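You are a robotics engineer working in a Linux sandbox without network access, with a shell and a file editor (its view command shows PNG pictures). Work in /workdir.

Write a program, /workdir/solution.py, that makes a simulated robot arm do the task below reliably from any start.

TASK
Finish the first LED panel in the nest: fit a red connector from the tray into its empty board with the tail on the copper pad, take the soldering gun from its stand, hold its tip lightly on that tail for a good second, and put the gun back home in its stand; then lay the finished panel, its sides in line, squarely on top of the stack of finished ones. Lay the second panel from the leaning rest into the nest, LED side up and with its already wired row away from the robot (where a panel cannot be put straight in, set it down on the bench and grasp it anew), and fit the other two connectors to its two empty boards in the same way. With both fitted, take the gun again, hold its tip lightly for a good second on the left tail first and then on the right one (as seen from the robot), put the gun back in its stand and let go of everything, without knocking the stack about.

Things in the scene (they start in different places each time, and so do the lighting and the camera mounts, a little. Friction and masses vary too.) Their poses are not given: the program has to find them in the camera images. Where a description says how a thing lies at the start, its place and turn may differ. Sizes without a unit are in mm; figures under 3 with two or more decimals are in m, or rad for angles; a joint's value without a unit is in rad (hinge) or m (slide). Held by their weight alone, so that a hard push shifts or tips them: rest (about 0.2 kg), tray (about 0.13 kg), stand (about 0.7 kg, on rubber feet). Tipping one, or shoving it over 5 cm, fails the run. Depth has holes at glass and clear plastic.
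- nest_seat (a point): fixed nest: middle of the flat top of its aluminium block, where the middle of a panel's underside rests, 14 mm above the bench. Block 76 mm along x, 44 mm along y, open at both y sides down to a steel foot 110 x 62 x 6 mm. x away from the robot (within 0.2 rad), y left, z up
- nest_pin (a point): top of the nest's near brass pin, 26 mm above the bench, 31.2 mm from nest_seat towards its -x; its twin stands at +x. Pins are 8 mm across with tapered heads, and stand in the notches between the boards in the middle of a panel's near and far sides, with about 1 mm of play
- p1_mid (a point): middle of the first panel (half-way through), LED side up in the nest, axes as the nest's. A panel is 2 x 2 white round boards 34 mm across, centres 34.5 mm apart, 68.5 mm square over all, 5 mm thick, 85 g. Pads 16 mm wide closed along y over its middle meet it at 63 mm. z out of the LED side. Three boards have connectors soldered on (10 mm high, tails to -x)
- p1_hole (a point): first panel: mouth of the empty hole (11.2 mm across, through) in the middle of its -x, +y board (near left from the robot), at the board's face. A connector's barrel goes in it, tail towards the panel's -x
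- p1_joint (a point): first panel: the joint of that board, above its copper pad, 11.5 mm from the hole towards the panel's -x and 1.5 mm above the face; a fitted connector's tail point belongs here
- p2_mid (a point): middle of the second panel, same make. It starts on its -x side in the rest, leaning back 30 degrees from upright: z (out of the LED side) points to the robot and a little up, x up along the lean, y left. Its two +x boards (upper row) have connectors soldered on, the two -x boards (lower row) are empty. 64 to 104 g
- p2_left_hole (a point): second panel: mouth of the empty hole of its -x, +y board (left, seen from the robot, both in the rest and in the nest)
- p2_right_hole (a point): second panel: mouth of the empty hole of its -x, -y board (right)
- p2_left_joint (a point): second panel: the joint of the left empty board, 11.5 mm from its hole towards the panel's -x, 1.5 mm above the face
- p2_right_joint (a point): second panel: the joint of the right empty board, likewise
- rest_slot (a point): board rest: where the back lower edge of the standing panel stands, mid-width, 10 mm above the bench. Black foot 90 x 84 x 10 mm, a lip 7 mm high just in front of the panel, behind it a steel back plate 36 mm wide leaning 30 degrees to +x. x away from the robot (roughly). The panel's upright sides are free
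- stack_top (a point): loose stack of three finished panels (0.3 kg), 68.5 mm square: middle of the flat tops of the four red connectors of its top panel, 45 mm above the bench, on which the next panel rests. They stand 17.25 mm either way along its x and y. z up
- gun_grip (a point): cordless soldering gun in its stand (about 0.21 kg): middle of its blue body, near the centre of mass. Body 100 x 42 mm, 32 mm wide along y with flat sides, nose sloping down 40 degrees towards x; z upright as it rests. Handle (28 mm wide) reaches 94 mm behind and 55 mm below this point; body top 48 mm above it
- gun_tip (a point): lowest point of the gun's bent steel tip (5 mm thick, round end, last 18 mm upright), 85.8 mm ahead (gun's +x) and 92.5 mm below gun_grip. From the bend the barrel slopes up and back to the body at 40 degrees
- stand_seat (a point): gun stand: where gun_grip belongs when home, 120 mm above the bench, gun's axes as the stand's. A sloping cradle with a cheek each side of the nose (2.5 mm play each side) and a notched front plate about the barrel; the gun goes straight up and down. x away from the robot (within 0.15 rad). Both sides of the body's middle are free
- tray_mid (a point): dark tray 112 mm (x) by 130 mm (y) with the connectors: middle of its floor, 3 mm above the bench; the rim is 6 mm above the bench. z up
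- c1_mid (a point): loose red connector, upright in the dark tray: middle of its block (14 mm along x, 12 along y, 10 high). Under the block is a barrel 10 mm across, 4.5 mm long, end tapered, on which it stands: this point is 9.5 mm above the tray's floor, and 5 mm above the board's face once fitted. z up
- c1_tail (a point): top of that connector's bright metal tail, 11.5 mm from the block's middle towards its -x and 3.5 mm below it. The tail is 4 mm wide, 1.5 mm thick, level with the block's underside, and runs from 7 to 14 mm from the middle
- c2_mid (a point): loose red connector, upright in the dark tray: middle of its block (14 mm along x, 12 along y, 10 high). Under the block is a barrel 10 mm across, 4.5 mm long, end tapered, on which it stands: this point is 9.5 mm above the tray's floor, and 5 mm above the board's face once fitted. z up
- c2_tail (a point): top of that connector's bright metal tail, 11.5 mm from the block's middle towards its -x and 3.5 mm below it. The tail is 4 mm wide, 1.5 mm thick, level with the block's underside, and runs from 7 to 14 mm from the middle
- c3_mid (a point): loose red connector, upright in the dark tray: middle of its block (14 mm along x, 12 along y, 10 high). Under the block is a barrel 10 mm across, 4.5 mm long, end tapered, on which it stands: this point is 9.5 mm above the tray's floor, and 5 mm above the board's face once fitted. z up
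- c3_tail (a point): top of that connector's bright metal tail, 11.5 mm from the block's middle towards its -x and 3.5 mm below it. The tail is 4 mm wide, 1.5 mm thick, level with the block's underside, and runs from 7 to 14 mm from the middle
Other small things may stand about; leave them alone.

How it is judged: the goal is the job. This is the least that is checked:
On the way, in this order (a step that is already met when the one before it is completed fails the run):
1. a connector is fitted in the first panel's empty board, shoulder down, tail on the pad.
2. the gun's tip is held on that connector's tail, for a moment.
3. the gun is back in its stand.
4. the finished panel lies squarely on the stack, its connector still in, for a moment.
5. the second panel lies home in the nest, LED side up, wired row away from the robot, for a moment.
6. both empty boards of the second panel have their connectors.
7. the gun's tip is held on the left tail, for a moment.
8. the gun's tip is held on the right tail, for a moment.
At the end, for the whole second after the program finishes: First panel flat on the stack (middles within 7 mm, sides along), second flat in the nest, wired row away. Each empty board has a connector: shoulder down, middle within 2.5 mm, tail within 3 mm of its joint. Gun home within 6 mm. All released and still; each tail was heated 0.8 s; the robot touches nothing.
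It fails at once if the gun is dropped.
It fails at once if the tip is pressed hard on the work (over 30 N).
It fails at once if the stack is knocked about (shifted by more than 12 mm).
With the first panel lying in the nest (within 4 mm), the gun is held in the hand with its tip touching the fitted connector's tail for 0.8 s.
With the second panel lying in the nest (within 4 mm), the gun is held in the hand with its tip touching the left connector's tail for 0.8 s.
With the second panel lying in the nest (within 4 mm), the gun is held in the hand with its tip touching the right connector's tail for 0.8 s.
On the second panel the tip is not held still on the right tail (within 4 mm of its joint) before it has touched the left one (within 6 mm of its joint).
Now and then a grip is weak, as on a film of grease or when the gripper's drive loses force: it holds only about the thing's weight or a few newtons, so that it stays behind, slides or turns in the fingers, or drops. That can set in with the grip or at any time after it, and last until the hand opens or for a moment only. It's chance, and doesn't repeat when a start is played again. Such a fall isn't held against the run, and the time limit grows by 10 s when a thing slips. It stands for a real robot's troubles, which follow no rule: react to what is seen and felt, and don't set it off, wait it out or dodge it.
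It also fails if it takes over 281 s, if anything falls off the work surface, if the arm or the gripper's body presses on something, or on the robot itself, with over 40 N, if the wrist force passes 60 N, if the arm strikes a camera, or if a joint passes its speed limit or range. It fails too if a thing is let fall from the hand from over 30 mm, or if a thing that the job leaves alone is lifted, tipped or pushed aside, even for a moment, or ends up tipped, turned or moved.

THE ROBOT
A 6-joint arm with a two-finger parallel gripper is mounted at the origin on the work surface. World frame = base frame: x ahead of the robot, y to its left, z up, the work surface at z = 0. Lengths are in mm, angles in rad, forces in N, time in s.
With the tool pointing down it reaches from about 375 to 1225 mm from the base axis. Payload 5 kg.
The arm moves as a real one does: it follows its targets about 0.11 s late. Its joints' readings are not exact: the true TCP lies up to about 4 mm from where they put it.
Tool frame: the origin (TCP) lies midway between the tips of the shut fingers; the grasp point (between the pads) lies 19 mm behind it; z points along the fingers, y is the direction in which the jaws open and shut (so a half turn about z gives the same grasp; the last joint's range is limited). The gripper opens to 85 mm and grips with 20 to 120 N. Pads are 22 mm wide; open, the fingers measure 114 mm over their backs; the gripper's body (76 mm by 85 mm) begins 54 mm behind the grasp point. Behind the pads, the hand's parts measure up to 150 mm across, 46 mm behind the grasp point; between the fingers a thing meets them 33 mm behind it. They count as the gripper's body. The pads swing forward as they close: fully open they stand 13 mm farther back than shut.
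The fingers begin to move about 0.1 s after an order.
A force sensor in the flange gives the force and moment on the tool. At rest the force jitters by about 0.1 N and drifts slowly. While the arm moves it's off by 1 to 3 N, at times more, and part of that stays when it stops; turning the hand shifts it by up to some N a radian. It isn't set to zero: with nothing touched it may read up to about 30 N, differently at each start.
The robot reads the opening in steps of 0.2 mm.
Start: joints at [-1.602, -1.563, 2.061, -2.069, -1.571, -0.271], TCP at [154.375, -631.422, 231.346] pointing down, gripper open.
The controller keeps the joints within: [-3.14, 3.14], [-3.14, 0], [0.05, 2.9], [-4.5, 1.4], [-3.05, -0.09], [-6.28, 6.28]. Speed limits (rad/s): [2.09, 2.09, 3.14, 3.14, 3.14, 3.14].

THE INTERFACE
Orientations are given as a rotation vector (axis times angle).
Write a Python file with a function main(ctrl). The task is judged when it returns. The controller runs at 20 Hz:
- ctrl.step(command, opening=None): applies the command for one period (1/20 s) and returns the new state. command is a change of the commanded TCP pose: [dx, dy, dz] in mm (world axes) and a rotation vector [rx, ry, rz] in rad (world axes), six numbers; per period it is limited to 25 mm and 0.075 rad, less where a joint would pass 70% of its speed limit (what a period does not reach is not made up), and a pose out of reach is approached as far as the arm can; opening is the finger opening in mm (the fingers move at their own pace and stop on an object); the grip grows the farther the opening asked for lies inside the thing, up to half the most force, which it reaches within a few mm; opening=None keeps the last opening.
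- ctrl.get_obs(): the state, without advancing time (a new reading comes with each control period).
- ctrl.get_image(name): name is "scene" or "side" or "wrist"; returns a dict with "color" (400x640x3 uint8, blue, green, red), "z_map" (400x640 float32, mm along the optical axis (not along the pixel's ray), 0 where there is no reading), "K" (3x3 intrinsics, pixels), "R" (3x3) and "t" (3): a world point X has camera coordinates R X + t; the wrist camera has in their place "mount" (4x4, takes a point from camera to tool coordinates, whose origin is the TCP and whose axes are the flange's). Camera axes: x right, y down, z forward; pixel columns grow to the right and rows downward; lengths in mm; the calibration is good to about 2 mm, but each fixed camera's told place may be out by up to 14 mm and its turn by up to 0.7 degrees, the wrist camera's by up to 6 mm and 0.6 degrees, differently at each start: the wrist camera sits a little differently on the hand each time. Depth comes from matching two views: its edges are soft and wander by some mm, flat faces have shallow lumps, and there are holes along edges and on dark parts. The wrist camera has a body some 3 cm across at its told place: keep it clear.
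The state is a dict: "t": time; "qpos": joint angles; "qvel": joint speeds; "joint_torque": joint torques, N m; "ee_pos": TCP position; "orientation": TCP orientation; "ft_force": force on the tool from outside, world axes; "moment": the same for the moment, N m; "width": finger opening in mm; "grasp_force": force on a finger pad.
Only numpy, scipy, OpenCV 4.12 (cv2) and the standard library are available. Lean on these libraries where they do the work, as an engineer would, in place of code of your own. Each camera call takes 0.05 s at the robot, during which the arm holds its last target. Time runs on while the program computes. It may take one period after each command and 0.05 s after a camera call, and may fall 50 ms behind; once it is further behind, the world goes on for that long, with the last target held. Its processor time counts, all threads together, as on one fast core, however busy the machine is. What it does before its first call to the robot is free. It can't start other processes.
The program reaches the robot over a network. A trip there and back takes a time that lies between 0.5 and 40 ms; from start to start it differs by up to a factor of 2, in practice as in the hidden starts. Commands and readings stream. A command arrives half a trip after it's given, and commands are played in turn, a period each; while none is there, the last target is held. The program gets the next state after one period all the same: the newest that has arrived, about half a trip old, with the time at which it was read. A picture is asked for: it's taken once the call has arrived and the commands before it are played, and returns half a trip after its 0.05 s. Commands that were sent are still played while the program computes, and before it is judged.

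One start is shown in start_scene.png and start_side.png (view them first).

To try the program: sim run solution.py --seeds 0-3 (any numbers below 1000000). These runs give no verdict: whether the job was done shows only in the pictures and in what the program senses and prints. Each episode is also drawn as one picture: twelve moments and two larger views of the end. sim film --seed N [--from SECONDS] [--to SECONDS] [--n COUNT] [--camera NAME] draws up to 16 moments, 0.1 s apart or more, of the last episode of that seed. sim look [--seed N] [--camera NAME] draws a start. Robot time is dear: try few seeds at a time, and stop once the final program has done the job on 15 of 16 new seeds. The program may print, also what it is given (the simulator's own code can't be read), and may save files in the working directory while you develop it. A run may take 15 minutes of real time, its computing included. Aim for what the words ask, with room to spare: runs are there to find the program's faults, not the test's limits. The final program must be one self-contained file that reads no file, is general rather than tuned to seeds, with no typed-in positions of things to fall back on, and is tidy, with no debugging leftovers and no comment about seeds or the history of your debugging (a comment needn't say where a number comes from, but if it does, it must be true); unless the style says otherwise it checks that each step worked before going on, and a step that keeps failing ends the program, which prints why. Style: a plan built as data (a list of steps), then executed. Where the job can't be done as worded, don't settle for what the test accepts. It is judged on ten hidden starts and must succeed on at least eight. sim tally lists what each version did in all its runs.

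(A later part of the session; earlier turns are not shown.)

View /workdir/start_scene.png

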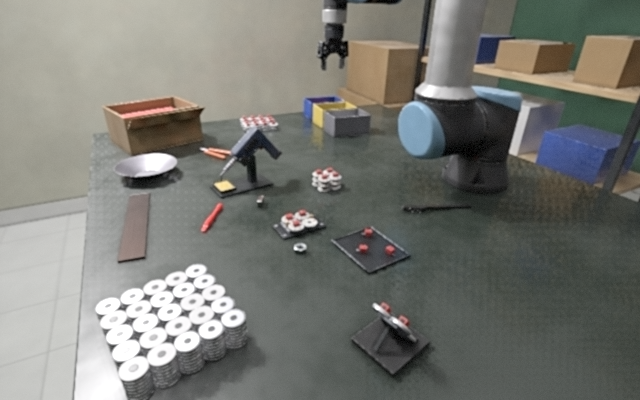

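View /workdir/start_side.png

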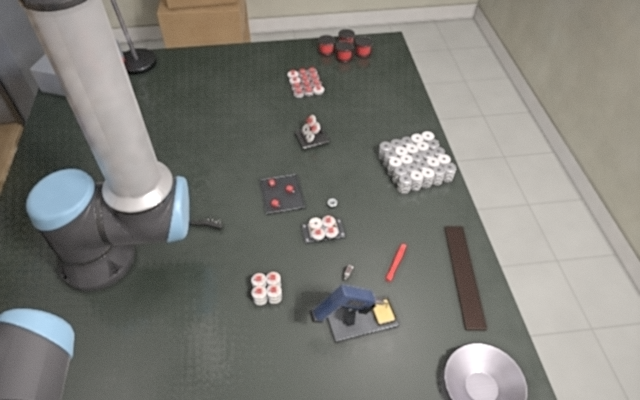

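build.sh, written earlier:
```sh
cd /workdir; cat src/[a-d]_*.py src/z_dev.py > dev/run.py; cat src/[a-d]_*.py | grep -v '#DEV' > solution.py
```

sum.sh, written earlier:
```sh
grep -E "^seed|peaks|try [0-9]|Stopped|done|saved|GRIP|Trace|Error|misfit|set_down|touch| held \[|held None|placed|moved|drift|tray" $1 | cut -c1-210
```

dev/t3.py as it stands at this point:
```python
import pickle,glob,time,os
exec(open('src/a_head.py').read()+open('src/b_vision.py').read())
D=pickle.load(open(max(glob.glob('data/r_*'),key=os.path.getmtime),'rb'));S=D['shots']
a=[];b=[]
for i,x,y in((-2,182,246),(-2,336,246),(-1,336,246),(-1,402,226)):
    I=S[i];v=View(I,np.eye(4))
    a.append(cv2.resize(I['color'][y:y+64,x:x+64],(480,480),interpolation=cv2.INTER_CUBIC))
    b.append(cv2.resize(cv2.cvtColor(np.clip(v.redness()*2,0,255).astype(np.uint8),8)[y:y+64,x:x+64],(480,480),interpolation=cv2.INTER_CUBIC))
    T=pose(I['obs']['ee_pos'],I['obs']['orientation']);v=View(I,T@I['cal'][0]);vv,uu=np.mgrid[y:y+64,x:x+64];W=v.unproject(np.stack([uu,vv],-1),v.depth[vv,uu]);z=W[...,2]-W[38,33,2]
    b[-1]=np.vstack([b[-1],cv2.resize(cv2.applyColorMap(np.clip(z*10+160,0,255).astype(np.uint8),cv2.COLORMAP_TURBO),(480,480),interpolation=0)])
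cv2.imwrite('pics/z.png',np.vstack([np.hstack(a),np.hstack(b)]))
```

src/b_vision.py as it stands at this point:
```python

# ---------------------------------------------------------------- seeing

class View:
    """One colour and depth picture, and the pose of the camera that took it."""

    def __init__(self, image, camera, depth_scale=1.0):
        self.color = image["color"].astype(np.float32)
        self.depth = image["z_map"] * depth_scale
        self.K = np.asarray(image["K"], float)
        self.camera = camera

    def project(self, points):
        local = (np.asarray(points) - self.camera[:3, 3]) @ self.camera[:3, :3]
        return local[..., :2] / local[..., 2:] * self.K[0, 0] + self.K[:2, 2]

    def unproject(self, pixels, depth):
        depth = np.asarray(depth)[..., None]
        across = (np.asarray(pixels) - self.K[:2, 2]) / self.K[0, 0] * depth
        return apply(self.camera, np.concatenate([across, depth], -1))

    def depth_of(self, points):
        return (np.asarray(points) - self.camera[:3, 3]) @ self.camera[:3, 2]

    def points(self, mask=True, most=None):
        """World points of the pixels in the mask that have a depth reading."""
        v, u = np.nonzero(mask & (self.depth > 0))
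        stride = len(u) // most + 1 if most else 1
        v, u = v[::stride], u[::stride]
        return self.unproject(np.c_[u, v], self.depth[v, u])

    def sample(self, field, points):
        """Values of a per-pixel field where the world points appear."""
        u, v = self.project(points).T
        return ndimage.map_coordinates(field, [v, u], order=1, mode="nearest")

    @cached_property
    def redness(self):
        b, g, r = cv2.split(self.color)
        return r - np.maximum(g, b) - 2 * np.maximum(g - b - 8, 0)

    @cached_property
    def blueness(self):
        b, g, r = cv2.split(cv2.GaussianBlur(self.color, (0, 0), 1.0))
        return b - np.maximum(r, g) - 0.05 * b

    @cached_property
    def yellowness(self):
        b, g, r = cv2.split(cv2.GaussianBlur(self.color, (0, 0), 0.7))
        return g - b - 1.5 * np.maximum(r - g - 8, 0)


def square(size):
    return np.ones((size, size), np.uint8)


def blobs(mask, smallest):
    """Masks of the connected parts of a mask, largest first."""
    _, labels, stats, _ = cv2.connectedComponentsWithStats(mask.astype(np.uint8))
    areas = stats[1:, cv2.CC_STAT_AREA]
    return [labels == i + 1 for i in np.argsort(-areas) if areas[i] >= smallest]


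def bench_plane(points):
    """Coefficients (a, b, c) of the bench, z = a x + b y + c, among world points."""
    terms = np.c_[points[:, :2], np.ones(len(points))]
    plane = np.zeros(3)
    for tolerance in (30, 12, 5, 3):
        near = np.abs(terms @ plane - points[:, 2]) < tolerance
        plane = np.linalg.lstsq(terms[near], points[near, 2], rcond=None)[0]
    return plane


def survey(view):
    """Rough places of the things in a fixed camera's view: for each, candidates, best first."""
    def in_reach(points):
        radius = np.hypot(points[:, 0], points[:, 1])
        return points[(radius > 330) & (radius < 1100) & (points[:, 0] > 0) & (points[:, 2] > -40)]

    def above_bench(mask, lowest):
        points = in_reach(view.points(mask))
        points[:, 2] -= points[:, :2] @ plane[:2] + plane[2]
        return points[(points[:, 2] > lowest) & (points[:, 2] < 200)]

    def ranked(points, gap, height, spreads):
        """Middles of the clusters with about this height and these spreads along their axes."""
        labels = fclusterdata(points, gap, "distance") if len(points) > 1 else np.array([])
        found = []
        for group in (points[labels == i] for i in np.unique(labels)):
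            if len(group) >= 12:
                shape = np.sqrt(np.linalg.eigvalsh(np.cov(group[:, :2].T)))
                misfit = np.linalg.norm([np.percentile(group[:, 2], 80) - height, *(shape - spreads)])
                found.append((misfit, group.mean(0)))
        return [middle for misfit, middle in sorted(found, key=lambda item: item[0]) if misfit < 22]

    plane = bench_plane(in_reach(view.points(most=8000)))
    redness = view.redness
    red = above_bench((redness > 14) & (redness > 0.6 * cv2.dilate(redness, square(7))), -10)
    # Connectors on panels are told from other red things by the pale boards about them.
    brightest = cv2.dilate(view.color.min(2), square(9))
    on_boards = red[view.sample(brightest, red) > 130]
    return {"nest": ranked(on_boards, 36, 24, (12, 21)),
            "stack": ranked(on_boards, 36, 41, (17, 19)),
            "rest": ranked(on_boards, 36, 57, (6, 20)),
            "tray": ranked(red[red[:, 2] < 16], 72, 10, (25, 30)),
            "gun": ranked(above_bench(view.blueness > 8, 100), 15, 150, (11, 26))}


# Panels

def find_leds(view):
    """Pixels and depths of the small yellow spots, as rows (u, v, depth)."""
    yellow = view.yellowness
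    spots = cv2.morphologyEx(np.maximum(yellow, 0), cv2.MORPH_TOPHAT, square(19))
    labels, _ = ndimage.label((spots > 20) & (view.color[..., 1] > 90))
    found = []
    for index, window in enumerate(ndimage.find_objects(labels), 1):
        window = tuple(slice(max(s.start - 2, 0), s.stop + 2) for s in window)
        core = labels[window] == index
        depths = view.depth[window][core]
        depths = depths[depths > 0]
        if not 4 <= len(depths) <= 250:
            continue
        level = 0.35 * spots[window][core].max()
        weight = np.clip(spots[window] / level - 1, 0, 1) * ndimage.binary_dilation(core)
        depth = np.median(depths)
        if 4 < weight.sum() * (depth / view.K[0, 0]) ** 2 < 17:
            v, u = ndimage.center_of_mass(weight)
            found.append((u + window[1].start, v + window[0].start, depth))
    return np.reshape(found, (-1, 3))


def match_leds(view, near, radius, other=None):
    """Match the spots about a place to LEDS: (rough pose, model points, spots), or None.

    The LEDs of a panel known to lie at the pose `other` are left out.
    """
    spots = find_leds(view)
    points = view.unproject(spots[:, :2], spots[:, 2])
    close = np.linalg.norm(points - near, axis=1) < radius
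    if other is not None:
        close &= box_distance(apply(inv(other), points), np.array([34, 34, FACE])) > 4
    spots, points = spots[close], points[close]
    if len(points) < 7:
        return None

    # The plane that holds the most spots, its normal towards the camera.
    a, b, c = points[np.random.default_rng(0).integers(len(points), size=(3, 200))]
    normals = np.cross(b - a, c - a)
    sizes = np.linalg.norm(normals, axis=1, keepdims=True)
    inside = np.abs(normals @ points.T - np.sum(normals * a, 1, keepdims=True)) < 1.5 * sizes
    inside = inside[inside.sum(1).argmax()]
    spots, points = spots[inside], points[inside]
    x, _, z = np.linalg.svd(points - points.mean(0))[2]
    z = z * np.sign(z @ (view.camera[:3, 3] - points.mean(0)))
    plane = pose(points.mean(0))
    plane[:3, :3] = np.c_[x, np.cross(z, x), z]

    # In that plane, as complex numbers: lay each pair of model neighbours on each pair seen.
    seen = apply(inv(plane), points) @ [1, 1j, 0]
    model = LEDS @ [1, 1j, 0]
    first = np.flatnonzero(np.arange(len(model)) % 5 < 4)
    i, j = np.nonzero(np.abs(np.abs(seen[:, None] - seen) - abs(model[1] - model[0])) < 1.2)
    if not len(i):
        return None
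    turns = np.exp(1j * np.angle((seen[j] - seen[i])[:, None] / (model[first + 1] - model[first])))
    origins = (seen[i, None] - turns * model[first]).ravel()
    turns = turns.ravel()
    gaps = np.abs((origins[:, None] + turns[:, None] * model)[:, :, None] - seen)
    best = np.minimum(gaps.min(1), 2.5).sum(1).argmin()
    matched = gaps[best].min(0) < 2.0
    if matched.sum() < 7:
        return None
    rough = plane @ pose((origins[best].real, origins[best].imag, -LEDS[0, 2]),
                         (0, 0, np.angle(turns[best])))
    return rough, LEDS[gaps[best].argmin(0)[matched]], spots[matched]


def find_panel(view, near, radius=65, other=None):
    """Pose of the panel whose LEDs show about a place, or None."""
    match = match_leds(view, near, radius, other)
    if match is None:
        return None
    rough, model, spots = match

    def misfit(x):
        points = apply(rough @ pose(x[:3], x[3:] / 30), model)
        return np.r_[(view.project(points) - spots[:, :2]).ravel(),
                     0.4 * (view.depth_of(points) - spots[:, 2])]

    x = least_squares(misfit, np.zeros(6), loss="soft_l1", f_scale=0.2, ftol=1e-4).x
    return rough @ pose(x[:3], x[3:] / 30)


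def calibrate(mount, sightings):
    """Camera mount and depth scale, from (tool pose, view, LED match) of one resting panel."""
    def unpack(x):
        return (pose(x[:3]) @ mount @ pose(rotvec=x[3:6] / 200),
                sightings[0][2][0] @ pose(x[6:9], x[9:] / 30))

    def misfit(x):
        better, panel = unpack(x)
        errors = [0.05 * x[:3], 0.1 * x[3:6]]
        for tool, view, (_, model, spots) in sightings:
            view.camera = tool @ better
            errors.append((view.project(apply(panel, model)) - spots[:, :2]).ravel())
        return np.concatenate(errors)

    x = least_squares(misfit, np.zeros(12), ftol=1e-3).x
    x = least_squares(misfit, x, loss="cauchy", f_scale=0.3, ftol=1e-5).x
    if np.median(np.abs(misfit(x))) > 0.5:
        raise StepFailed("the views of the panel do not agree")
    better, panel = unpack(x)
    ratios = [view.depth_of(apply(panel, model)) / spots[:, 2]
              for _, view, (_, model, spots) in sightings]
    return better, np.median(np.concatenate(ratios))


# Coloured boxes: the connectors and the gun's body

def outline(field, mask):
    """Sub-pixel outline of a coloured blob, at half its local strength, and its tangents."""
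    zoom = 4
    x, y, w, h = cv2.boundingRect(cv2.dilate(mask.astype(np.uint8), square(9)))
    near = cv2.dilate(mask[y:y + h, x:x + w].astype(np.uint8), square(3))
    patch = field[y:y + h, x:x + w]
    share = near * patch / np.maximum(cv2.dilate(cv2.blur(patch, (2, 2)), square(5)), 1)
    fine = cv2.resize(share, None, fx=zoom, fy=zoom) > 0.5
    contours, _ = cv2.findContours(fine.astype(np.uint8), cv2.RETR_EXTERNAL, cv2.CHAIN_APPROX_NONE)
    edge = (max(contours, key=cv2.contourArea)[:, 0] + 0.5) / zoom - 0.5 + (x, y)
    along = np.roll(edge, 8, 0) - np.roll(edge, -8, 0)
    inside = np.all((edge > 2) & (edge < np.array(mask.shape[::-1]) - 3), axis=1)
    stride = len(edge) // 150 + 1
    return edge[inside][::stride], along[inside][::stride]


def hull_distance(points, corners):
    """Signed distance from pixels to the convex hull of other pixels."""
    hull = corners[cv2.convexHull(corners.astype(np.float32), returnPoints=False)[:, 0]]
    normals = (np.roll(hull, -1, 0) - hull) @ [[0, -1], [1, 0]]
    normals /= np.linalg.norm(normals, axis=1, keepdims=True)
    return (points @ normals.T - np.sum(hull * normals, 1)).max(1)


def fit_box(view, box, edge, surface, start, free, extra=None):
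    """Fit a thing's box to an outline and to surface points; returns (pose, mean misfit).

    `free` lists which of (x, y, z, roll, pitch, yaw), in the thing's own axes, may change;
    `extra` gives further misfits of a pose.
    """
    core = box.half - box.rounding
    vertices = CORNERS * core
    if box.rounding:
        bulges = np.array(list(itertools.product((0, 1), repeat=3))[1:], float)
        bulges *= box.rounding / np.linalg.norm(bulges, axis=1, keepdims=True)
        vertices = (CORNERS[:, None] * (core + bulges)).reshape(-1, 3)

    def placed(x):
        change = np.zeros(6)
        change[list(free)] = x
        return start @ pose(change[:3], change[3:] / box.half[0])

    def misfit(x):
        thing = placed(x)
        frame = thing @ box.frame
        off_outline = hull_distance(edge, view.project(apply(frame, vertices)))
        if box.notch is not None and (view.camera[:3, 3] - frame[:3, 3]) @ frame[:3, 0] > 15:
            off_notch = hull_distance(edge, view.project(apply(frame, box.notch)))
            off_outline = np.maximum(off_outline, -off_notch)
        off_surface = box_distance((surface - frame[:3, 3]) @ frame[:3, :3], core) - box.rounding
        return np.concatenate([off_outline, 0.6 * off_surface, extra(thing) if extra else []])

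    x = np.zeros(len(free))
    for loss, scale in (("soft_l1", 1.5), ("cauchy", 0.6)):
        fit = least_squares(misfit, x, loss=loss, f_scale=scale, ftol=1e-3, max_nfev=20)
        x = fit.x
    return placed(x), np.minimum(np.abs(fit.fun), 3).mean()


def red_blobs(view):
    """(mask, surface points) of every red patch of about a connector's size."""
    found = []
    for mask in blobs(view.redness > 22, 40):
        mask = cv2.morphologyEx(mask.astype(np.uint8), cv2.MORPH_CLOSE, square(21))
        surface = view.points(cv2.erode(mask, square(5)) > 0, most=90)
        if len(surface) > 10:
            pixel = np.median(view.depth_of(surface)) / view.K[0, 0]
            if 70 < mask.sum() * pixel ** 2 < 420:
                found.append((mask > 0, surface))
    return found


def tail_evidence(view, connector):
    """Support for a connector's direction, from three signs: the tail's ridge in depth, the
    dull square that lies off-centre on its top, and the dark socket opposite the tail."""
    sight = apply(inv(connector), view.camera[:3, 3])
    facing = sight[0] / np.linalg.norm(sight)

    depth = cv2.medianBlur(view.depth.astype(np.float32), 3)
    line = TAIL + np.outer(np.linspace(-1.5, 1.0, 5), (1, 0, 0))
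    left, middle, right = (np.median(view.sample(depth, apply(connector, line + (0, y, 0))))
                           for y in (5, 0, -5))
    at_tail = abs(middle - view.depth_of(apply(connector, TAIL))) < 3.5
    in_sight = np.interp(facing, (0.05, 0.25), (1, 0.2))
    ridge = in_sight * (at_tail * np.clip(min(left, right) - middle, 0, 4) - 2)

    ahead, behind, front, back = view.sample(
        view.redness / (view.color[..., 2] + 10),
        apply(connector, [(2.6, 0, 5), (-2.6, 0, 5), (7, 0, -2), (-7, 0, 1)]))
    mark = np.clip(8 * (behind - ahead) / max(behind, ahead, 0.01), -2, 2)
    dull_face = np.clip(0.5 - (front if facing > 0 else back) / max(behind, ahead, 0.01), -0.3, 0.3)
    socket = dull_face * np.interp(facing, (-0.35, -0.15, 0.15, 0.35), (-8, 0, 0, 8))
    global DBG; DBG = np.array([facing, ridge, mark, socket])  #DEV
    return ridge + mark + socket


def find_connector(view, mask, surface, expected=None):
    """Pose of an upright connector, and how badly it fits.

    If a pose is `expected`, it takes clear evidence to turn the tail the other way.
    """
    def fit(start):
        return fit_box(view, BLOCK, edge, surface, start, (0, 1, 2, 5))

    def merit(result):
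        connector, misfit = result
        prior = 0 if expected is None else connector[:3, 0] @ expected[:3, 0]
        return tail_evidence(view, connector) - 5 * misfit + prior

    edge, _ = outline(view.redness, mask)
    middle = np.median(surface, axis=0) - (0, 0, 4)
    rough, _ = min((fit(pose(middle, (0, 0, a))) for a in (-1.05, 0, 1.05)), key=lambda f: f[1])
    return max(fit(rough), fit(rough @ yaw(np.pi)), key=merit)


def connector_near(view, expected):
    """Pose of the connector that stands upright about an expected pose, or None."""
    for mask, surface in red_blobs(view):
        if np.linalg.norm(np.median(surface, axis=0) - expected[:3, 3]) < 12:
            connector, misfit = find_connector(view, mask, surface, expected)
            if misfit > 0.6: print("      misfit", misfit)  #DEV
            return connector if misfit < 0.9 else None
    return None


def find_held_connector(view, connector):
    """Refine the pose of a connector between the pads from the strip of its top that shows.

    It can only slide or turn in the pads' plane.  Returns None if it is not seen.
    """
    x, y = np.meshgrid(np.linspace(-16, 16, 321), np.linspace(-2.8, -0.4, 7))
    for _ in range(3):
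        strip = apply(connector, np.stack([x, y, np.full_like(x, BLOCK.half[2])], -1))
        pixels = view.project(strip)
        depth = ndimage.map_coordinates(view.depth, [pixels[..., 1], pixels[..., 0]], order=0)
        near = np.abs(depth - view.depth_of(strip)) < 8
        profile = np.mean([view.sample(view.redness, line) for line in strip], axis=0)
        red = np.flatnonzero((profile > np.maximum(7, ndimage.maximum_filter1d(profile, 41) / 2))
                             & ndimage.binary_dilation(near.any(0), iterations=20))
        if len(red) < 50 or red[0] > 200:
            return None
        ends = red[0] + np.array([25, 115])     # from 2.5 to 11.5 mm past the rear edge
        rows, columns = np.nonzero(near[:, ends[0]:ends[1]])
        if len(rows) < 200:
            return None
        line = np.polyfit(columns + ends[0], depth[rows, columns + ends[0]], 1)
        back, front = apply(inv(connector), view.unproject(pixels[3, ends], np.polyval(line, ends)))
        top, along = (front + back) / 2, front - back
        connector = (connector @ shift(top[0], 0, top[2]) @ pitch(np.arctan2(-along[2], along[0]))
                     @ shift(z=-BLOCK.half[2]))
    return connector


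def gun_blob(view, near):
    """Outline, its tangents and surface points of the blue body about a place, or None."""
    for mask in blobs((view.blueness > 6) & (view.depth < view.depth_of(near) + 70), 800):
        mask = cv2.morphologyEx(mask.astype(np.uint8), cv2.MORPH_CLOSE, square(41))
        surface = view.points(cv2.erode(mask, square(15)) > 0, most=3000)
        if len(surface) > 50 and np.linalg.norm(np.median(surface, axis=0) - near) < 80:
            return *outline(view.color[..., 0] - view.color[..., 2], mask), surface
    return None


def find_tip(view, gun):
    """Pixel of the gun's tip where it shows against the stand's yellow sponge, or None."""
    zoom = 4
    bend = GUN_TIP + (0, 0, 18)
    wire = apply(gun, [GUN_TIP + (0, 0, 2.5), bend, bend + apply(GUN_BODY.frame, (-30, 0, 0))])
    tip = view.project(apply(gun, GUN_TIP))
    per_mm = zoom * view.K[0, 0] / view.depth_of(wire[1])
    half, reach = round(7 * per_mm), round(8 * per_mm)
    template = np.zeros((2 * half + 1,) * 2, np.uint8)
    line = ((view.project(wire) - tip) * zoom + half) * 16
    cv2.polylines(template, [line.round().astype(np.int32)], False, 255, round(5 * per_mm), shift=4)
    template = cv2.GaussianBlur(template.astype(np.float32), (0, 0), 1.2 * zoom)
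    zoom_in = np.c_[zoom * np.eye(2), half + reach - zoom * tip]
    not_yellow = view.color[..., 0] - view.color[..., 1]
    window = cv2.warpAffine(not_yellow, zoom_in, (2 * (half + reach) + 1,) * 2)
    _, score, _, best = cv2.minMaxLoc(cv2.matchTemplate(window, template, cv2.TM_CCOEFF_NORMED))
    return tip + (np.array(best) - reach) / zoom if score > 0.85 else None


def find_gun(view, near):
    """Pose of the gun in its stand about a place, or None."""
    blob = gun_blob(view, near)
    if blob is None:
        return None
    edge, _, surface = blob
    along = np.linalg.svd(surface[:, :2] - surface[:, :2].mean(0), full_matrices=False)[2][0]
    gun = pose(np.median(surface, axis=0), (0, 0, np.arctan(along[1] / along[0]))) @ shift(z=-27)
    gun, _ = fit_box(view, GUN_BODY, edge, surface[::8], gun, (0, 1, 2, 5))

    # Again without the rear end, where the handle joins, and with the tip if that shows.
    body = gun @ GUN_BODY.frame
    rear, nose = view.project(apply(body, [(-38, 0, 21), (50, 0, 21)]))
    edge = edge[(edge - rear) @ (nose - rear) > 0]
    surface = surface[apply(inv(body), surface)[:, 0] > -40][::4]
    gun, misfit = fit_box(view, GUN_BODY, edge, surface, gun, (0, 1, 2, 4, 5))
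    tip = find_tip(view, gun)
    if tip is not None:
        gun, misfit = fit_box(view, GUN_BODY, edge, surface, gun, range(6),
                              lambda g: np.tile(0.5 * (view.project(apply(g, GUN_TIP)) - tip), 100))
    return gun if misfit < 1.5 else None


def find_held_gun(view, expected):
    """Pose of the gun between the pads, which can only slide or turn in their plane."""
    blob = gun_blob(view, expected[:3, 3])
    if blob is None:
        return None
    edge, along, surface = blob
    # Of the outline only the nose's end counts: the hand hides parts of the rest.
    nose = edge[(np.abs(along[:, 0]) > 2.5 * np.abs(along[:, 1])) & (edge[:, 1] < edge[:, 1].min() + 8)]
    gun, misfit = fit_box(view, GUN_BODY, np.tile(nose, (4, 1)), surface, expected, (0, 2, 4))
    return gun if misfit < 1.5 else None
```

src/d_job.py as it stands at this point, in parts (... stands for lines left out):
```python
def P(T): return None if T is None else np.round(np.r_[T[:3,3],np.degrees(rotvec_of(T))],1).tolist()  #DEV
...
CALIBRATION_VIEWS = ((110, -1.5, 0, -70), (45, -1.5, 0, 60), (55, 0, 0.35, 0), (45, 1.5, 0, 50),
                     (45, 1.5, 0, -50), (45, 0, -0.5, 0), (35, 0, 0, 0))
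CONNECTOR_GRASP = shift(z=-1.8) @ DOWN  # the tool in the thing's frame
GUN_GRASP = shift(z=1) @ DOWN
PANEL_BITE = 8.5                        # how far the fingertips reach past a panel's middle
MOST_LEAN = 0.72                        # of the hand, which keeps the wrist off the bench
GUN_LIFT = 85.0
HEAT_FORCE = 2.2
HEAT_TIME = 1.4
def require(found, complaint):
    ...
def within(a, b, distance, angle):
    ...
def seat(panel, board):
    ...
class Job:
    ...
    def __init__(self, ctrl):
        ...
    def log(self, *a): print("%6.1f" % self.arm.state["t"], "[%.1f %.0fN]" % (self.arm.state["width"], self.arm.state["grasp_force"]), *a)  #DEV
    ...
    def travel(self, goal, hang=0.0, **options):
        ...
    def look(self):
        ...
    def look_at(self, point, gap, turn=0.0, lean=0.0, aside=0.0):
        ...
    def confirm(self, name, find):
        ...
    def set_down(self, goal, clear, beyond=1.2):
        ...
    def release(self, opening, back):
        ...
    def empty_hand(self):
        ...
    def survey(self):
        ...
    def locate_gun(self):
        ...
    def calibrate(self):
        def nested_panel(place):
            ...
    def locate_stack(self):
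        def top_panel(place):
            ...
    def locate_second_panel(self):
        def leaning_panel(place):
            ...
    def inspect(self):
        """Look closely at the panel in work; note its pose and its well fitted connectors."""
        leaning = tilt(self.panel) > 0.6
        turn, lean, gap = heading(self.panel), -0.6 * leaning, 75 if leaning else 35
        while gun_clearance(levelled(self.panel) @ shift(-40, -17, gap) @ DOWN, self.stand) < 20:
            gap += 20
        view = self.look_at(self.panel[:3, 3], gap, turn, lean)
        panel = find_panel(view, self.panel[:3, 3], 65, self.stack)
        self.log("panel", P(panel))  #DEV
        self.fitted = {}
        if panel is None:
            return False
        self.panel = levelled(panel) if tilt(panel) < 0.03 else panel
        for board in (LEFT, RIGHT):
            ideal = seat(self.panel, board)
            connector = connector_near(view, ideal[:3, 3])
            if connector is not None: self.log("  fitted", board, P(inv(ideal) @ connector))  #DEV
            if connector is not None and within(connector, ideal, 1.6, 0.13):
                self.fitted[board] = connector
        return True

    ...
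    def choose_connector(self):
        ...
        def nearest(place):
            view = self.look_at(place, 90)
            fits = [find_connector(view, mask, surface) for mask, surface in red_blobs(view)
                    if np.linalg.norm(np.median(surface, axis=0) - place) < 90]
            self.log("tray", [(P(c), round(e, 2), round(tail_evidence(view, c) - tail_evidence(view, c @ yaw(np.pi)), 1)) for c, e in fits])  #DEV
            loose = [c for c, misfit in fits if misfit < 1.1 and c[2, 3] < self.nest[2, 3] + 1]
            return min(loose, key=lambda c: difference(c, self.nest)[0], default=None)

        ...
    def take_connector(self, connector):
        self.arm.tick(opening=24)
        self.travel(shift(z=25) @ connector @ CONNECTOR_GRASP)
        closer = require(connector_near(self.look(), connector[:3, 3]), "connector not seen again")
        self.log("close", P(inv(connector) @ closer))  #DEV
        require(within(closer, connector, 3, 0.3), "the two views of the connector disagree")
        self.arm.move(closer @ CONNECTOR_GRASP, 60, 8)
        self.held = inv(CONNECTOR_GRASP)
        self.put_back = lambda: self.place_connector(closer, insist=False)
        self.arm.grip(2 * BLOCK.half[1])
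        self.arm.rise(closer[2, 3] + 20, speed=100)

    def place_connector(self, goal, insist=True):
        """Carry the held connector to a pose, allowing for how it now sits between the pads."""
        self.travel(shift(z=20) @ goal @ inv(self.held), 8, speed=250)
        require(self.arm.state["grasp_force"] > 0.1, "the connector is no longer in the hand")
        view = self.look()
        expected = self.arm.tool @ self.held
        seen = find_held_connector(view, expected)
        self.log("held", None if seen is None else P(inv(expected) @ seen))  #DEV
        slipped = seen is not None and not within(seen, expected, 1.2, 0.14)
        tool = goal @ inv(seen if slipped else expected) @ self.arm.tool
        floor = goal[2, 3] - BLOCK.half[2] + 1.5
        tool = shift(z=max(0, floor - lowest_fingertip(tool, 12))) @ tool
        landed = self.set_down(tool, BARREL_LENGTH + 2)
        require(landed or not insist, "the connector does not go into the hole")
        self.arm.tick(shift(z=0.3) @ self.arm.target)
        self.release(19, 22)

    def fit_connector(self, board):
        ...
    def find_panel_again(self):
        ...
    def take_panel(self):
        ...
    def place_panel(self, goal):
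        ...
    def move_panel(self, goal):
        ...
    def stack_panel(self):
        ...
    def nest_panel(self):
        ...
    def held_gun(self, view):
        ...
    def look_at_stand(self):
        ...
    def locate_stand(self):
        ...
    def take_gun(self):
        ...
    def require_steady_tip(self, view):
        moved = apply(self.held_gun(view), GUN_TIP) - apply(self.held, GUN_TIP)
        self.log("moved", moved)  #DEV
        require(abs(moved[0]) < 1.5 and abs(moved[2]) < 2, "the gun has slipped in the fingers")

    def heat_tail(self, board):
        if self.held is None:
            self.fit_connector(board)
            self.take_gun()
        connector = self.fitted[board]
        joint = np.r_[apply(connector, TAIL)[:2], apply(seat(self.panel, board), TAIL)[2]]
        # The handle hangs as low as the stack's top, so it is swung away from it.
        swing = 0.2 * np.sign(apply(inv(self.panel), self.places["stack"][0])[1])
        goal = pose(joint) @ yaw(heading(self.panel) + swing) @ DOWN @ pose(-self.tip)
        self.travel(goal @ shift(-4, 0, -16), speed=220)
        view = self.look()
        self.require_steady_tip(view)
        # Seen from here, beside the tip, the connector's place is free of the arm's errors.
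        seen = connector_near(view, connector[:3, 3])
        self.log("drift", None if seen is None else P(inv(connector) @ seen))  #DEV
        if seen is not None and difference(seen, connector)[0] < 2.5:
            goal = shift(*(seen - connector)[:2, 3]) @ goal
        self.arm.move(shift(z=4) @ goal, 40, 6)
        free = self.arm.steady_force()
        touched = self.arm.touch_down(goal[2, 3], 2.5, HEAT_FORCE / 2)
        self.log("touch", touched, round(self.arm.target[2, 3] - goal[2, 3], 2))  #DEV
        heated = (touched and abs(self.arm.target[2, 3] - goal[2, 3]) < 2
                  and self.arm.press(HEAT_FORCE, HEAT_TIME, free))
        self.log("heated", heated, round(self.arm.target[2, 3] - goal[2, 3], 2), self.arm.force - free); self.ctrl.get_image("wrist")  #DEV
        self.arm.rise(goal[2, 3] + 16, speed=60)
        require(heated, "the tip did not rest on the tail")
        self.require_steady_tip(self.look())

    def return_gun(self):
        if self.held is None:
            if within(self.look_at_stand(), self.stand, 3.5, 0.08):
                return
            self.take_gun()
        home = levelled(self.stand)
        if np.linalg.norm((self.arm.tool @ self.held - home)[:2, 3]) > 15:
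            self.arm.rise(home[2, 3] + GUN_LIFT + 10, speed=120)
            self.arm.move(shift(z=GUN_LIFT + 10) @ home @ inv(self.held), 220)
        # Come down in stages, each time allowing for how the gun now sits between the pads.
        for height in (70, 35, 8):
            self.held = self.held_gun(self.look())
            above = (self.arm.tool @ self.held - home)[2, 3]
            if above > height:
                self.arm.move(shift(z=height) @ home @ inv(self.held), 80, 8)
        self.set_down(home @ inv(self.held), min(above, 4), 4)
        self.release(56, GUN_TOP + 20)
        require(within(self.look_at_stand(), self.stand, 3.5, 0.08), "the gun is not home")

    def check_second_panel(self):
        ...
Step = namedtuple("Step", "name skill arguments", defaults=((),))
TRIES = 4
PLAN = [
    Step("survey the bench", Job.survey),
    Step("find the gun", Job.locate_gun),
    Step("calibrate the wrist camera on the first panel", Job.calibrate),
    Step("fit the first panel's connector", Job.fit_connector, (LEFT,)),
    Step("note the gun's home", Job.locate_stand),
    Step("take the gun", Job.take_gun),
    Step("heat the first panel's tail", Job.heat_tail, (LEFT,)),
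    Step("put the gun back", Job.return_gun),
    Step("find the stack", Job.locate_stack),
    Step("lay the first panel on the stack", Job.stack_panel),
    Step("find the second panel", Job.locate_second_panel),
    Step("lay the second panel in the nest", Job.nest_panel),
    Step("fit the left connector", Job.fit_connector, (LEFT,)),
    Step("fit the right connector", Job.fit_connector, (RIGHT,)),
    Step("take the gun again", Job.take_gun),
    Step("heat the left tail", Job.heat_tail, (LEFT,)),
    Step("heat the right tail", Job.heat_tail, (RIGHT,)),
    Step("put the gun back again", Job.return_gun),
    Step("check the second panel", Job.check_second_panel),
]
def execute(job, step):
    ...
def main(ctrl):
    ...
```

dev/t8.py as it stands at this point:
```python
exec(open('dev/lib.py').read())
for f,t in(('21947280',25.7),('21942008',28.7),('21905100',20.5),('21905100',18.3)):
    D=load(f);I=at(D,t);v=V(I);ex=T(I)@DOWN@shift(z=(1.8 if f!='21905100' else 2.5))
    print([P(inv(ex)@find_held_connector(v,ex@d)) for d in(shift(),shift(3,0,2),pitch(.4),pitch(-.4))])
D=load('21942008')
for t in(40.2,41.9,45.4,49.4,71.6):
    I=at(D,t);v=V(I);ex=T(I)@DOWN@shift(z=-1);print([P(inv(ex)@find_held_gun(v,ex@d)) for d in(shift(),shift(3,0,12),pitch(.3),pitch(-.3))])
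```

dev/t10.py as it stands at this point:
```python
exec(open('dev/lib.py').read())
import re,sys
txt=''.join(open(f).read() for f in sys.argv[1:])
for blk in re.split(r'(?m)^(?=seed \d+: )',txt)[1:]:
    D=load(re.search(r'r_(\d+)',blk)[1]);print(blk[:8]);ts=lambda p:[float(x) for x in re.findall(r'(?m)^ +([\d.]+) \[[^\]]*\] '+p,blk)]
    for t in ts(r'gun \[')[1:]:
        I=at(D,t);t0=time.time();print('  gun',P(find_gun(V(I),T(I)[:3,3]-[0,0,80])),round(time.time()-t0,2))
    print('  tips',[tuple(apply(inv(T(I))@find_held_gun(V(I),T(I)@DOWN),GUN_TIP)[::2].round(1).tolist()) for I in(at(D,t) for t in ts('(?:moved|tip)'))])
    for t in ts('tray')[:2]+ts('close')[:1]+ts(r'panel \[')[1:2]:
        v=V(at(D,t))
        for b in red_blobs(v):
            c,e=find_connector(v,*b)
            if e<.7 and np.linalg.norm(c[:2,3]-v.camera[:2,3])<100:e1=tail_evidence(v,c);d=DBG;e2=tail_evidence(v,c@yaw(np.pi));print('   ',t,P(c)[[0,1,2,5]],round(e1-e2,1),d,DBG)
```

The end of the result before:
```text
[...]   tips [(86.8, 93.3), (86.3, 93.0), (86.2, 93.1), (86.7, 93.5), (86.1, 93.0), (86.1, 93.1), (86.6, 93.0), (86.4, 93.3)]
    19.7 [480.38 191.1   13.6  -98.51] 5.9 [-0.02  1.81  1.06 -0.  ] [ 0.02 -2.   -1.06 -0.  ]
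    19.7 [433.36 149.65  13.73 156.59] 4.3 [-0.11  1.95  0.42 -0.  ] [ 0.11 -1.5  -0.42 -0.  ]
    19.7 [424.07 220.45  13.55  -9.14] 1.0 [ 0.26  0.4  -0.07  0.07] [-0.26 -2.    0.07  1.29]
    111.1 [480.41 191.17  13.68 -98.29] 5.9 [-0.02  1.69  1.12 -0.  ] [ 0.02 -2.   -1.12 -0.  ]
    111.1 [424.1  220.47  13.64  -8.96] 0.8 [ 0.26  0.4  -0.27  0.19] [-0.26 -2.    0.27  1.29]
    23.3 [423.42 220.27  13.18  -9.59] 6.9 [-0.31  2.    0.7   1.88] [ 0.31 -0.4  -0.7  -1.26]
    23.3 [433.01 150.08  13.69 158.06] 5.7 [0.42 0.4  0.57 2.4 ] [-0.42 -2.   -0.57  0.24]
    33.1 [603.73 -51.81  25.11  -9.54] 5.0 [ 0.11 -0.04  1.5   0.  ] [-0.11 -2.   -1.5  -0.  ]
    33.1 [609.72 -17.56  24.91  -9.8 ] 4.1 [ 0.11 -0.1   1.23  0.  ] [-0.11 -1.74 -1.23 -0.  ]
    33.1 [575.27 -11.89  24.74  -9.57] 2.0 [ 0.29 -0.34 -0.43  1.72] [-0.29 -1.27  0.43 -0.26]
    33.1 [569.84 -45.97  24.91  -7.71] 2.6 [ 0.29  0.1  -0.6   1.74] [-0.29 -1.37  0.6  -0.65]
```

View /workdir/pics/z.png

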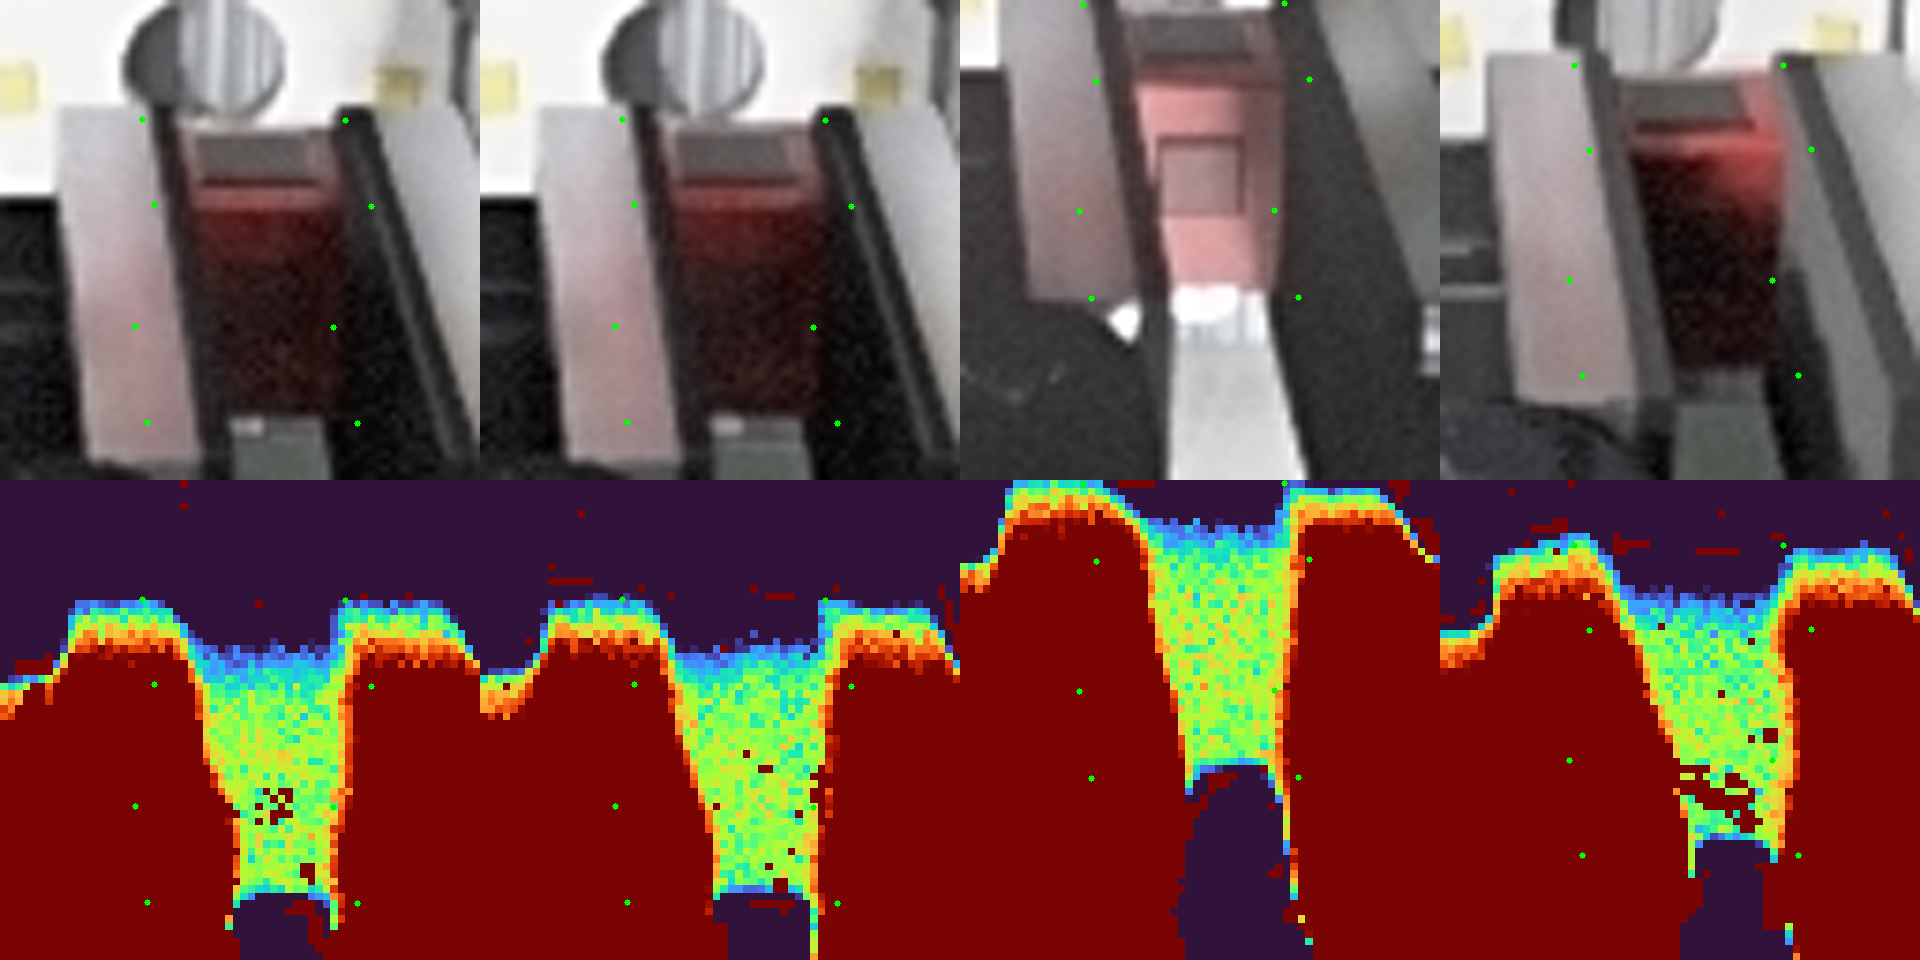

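```bash
cd /workdir; python3 - <<'E'
s=open('src/b_vision.py').read()
a=s.index("        near = np.abs(depth - view.depth_of(strip)) < 8");b=s.index("        rows, columns = np.nonzero(near")
s=s[:a]+'''        beyond = depth - view.depth_of(strip)
        near = np.abs(beyond) < 8
        # The rear edge: roughly where the background ends in depth, exactly where the red begins.
        rear = np.argmax(ndimage.binary_opening(np.mean(beyond > 6, axis=0) < 0.5, iterations=25))
        profile = np.mean([view.sample(view.redness, line) for line in strip], axis=0)
        if not 12 < rear < 190 or profile[rear:].max() < 10:
            return None
        about = profile[rear - 12:rear + 12]
        rear += np.argmax(about >= (about.min() + about.max()) / 2) - 12
        ends = rear + np.array([25, 115])       # from 2.5 to 11.5 mm past the rear edge
'''+s[b:]
s=s.replace("(7, 0, -2), (-7, 0, 1)]","(7, 0, -1.5), (-7, 0, 0)]")
open('src/b_vision.py','w').write(s)
s=open('src/d_job.py').read()
s=s.replace("connector_near(view, ideal[:3, 3])","connector_near(view, ideal)").replace("connector_near(view, connector[:3, 3])","connector_near(view, connector)")
s=s.replace("view = self.look_at(place, 90)","view = self.look_at(place, 85, lean=-0.2)")
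a=s.index("        self.travel(shift(z=25) @ connector @");b=s.index("        self.arm.move(closer @")
s=s[:a]+'''        for _ in range(3):
            self.travel(shift(z=25) @ connector @ CONNECTOR_GRASP)
            closer = require(connector_near(self.look(), connector), "the connector is not seen again")
            self.log("close", P(inv(connector) @ closer))  #DEV
            if within(closer, connector, 3, 0.3):
                break
            connector = closer
        else:
            raise StepFailed("the views of the connector disagree")
'''+s[b:]
s=s.replace("within(seen, expected, 1.2, 0.14)","within(seen, expected, 1.6, 0.14)")
s=s.replace("abs(moved[0]) < 1.5 and abs(moved[2]) < 2","np.abs(moved).max() < 2")
s=s.replace("abs(self.arm.target[2, 3] - goal[2, 3]) < 2\n","-0.8 < self.arm.target[2, 3] - goal[2, 3] < 2.5\n")
s=s.replace("        home = levelled(self.stand)\n","        home = levelled(self.stand) @ shift(-0.7, 0, 0.6)   # a little up the cradle, off its front plate\n")
s=s.replace("min(above, 4), 4)","min(above, 6), 4)")
open('src/d_job.py','w').write(s)
E
cat > dev/t8.py <<'E'
exec(open('dev/lib.py').read())
import re,sys
txt=''.join(open(f).read() for f in sys.argv[1:])
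for blk in re.split(r'(?m)^(?=seed \d+: )',txt)[1:]:
    D=load(re.search(r'r_(\d+)',blk)[1])
    for t in re.findall(r'(?m)^ +([\d.]+) \[(?:9|1\d)\.[^\]]*\] held ',blk):
        I=at(D,float(t));v=V(I);ex=T(I)@DOWN@shift(z=1.8)
        if abs(I['obs']['t']-float(t))<1:print([(lambda c:None if c is None else P(inv(ex)@c)[[0,2,4]])(find_held_connector(v,ex@d)) for d in(shift(),shift(3,0,2),pitch(.4),pitch(-.4))])
E
python3 dev/t8.py logs/a.txt logs/b.txt; sh build.sh; sim run dev/run.py --seeds 5,7,11,13 > logs/c.txt;  sh dev/sum.sh logs/c.txt | grep -v -E "drift|moved"; grep clearance logs/c.txt
```

```text
[array([-0.52,  0.31,  0.19]), array([-0.47,  0.31,  0.22]), array([-0.17,  0.33,  0.37]), array([-0.61,  0.31, -0.94])]
[array([-0.47, -0.27, -1.11]), array([-0.39, -0.27, -0.91]), array([-0.45, -0.27, -1.02]), array([-0.44, -0.27, -0.88])]
[array([ 0.13, -0.16,  0.91]), array([ 0.13, -0.15,  0.83]), array([ 0.14, -0.17,  0.85]), array([ 0.14, -0.15,  0.74])]
[array([ 0.43, -0.31, -1.33]), array([ 0.33, -0.31, -1.4 ]), array([ 0.38, -0.33, -1.37]), array([ 0.38, -0.32, -1.29])]
[array([ 0.15, -0.21, -0.99]), array([ 0.14, -0.21, -0.81]), array([ 0.16, -0.2 , -0.65]), array([ 0.07, -0.21, -1.3 ])]
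[array([ 0.75, -0.11,  0.98]), array([ 0.85, -0.11,  0.71]), array([ 0.71, -0.11,  1.18]), array([ 0.83, -0.11,  0.84])]
[array([ 0.68, -0.13,  0.5 ]), array([ 0.64, -0.14,  0.57]), array([ 0.64, -0.13,  0.55]), array([ 0.59, -0.12,  0.42])]
[array([ 0.97, -0.12,  1.82]), array([ 0.96, -0.12,  1.68]), array([ 1.  , -0.13,  1.66]), array([ 0.9 , -0.12,  1.55])]
[array([ 0.62, -0.24,  2.91]), array([ 0.61, -0.24,  3.24]), array([ 0.62, -0.24,  3.43]), array([ 0.55, -0.23,  2.97])]
[array([ 0.44, -0.1 ,  2.3 ]), array([ 0.47, -0.12,  2.2 ]), array([ 0.47, -0.12,  2.22]), array([ 0.44, -0.11,  1.89])]
[array([ 0.38, -0.21, -1.16]), array([ 0.46, -0.19, -1.6 ]), array([ 0.48, -0.2 , -1.47]), array([ 0.46, -0.2 , -1.19])]
[array([ 0.33, -0.54,  0.85]), array([ 0.42, -0.54,  0.77]), array([ 0.36, -0.54,  0.89]), array([ 0.42, -0.55,  0.9 ])]
[array([ 0.12, -0.17,  2.28]), array([ 0.1 , -0.16,  2.27]), array([ 0.08, -0.16,  2.41]), array([ 0.03, -0.16,  2.19])]
[array([ 0.23,  0.04, -2.51]), array([ 0.24,  0.04, -2.52]), array([ 0.35,  0.03, -2.05]), array([ 0.25,  0.04, -2.29])]
seed 5: ran (162.37 s, 0.88 s of it while the program computed)
  peaks (forces smoothed over 0.04 s; joint_speed as a share of its limit): {'wrist_N': 9.39, 'joint_speed': 0.53}
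      19.4 [85.5 0N] tray [([475.0, 182.0, 13.7, 0.0, 0.0, -67.4], 0.29, 3.9), ([420.5, 146.0, 13.6, 0.0, 0.0, -66.5], 0.24, 4.0), ([428.3, 215.0, 13.7, 0.0, 0.0, 67.0], 0.33, 4.6)]
      26.4 [9.3 59N] held [-0.8, 0.0, -0.0, -0.0, -2.5, -0.0]
      28.8 [9.3 59N] set_down True 0.55
      46.2 [31.1 61N] touch True 0.73
      58.5 [31.1 61N] set_down True -0.29
      72.0 [60.4 56N] held [0.0, -0.1, -1.6, -0.2, -0.0, 0.2]
      74.9 [60.4 56N] set_down True -0.4
      77.3 [75.9 0N] placed [-0.4, -0.0, -0.4, 0.0, 0.0, -0.2]
      88.8 [61.3 63N] held [-0.6, 0.0, -1.5, -0.1, 0.7, -0.0]
      92.9 [61.3 64N] set_down True 0.12
      95.5 [75.9 0N] placed [0.4, -0.2, 0.0, 0.0, 0.0, -0.1]
      97.5 [75.9 0N] tray [([420.5, 146.1, 13.9, 0.0, 0.0, -66.4], 0.23, 3.7), ([428.3, 215.0, 13.7, 0.0, 0.0, 67.1], 0.29, 4.5)]
     104.3 [9.3 59N] held [0.2, -0.0, -0.0, 0.0, -2.2, 0.0]
     106.7 [9.3 59N] set_down True 0.6
     110.7 [19.1 0N] tray [([428.3, 215.0, 13.6, 0.0, 0.0, 67.0], 0.29, 4.8)]
     117.8 [9.3 59N] held [-0.0, 0.0, -0.1, -0.0, -1.5, -0.0]
     120.3 [9.3 59N] set_down True 0.49
     136.8 [31.1 61N] touch True 1.04
     143.4 [31.1 61N] touch True 0.95
     155.6 [31.1 61N] set_down True -0.09
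    Job done after 160.8 s.
    saved /workdir/data/r_22056756
    GRIPLOSS []
seed 7: ran (211.05 s, 0.88 s of it while the program computed)
  peaks (forces smoothed over 0.04 s; joint_speed as a share of its limit): {'wrist_N': 10.19, 'joint_speed': 0.54}
      19.3 [85.5 0N] tray [([496.6, 171.6, 13.7, -0.0, -0.0, -116.7], 0.46, 5.6), ([436.7, 136.3, 13.6, -0.0, -0.0, -132.1], 0.25, 4.4), ([449.2, 203.7, 13.5, 0.0, 0.0, 118.4], 0.36, 4.9)]
      27.3 [9.3 59N] held [0.9, 0.0, -0.2, 0.0, 2.4, 0.0]
      29.7 [9.3 59N] set_down True 0.61
    38.4 s: take the gun, try 1: the gun slips in the fingers
      41.3 [32.0 5N] set_down False -4.02
      56.6 [31.1 61N] touch True 0.04
      69.0 [31.1 61N] set_down True -0.12
      82.4 [60.4 56N] held [0.0, -0.1, -1.8, -0.2, 0.0, 0.2]
      85.3 [60.4 56N] set_down True -0.48
      87.8 [75.9 0N] placed [-0.6, 0.0, -0.3, 0.0, 0.0, -0.2]
      98.6 [61.3 63N] held [-1.1, -0.0, -1.7, -0.0, 0.3, 0.1]
     102.8 [61.3 63N] set_down True 0.03
     105.4 [75.9 0N] placed [0.7, -0.2, 0.0, 0.0, 0.0, -0.1]
     107.4 [75.9 0N] tray [([436.7, 136.4, 13.9, -0.0, -0.0, -132.1], 0.26, 4.3), ([449.2, 203.7, 13.8, 0.0, 0.0, 118.6], 0.36, 4.9)]
     115.9 [9.3 59N] held [0.3, -0.0, -0.2, 0.0, 1.2, -0.0]
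     118.3 [9.3 59N] set_down True 0.56
     122.3 [19.1 0N] tray [([449.2, 203.7, 13.7, 0.0, 0.0, 118.5], 0.34, 5.1)]
     130.6 [9.3 59N] held [1.0, -0.0, -0.1, -0.0, 0.4, 0.0]
     133.1 [9.3 59N] set_down True 0.49
     150.0 [31.1 61N] touch True 0.28
    154.7 s: heat the left tail, try 1: the tip did not rest on the tail
     164.6 [31.1 60N] set_down True -0.22
     185.0 [31.1 61N] touch True 0.3
     192.1 [31.1 61N] touch True 0.29
     204.2 [31.1 61N] set_down True -0.05
    Job done after 209.4 s.
    saved /workdir/data/r_22068509
    GRIPLOSS []
seed 11: ran (166.07 s, 0.82 s of it while the program computed)
  peaks (forces smoothed over 0.04 s; joint_speed as a share of its limit): {'wrist_N': 9.89, 'joint_speed': 0.53}
      19.4 [85.5 0N] tray [([514.7, 159.7, 13.7, 0.0, 0.0, -18.2], 0.42, 3.8), ([473.0, 200.4, 13.5, -0.0, -0.0, -108.8], 0.29, 5.6), ([459.8, 138.1, 13.4, -0.0, -0.0, -133.8], 0.33, 5.1)]
      28.0 [9.5 59N] held [0.5, -0.0, -0.2, 0.0, -1.6, 0.0]
      30.4 [9.5 59N] set_down True 0.56
      48.4 [31.1 61N] touch True 0.23
      60.6 [31.1 61N] set_down True 0.04
      74.4 [60.4 57N] held [0.1, -0.1, -1.8, -0.2, -0.1, 0.3]
      77.3 [60.4 57N] set_down True -0.42
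      79.6 [75.9 0N] placed [-0.5, -0.2, -0.4, 0.0, 0.0, -0.2]
      90.8 [61.3 62N] held [-0.6, 0.0, -1.5, 0.2, 0.5, -0.0]
      95.0 [61.3 63N] set_down True -0.06
      97.6 [75.9 0N] placed [0.6, -0.3, 0.0, 0.0, 0.0, -0.2]
      99.6 [75.9 0N] tray [([514.8, 159.7, 13.6, 0.0, 0.0, -18.3], 0.42, 4.0), ([473.0, 200.4, 13.4, -0.0, -0.0, -108.8], 0.27, 5.7)]
     106.0 [9.5 59N] held [0.7, 0.0, 0.1, -0.0, -3.2, 0.0]
     108.6 [9.5 59N] set_down True 0.18
     112.7 [19.1 0N] tray [([473.1, 200.7, 13.2, -0.0, -0.0, -108.9], 0.32, 6.4)]
     120.5 [9.3 59N] held [0.1, 0.0, -0.3, -0.0, -1.3, -0.0]
     122.9 [9.3 59N] set_down True 0.66
     140.0 [31.1 61N] touch True 0.48
     147.2 [31.1 61N] touch True 0.16
     159.3 [31.1 61N] set_down True 0.27
    Job done after 164.5 s.
    saved /workdir/data/r_22058041
    GRIPLOSS []
seed 13: ran (139.69 s, 0.49 s of it while the program computed)
  peaks (forces smoothed over 0.04 s; joint_speed as a share of its limit): {'wrist_N': 14.55, 'joint_speed': 0.53}
      19.5 [85.5 0N] tray [([583.6, 188.0, 14.0, 0.0, 0.0, 164.9], 0.44, 2.8), ([533.4, 152.1, 14.0, -0.0, -0.0, -158.3], 0.26, 4.4), ([531.4, 220.0, 13.5, 0.0, 0.0, -5.4], 0.42, 4.5)]
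    28.3 s: fit the first panel's connector, try 1: the connector is no longer in the hand
      31.2 [4.0 0N] tray [([583.6, 188.0, 14.2, 0.0, 0.0, 164.8], 0.42, 2.5), ([533.4, 152.0, 13.9, -0.0, -0.0, -156.3], 0.24, 4.4), ([531.5, 220.0, 13.5, 0.0, 0.0, -4.9], 0.42, 4.2)]
      40.3 [12.0 3N] held [0.3, 0.0, 0.3, -0.0, -0.8, 0.0]
      43.4 [12.0 3N] set_down False -1.29
      62.6 [31.5 32N] touch False -2.52
    63.2 s: heat the first panel's tail, try 1: the tip did not rest on the tail
      72.9 [31.5 34N] set_down True -0.07
      93.4 [31.1 61N] touch True 0.05
     105.5 [31.1 61N] set_down True 0.23
     119.5 [60.2 57N] held [0.0, -0.0, -1.9, -0.3, 0.0, 0.3]
     122.5 [60.2 57N] set_down True -0.51
    125.3 s: lay the first panel on the stack, try 1: the panel is not seen where it was laid
    129.6 s: lay the first panel on the stack, try 2: the panel is not seen LED side up
    133.9 s: lay the first panel on the stack, try 3: the panel is not seen LED side up
    138.2 s: lay the first panel on the stack, try 4: the panel is not seen LED side up
    Stopped: could not lay the first panel on the stack.
    saved /workdir/data/r_22054666
    GRIPLOSS [(38.0, 4.3)]
seed 5 drawn, picture: /workdir/pics/film_31_5.png
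seed 7 drawn, picture: /workdir/pics/film_31_7.png
seed 11 drawn, picture: /workdir/pics/film_31_11.png
seed 13 drawn, picture: /workdir/pics/film_31_13.png
      62.6 [55.9 0N] clearance [17, 49, 21]
      73.2 [55.9 0N] clearance [38, 59, 23]
      64.8 [55.9 0N] clearance [58, 57, 57]
     109.8 [55.9 0N] clearance [3, 21, 21]
     125.3 [75.9 0N] clearance [3, 21, 21]
     129.6 [75.9 0N] clearance [3, 21, 21]
     133.9 [75.9 0N] clearance [3, 21, 21]
```

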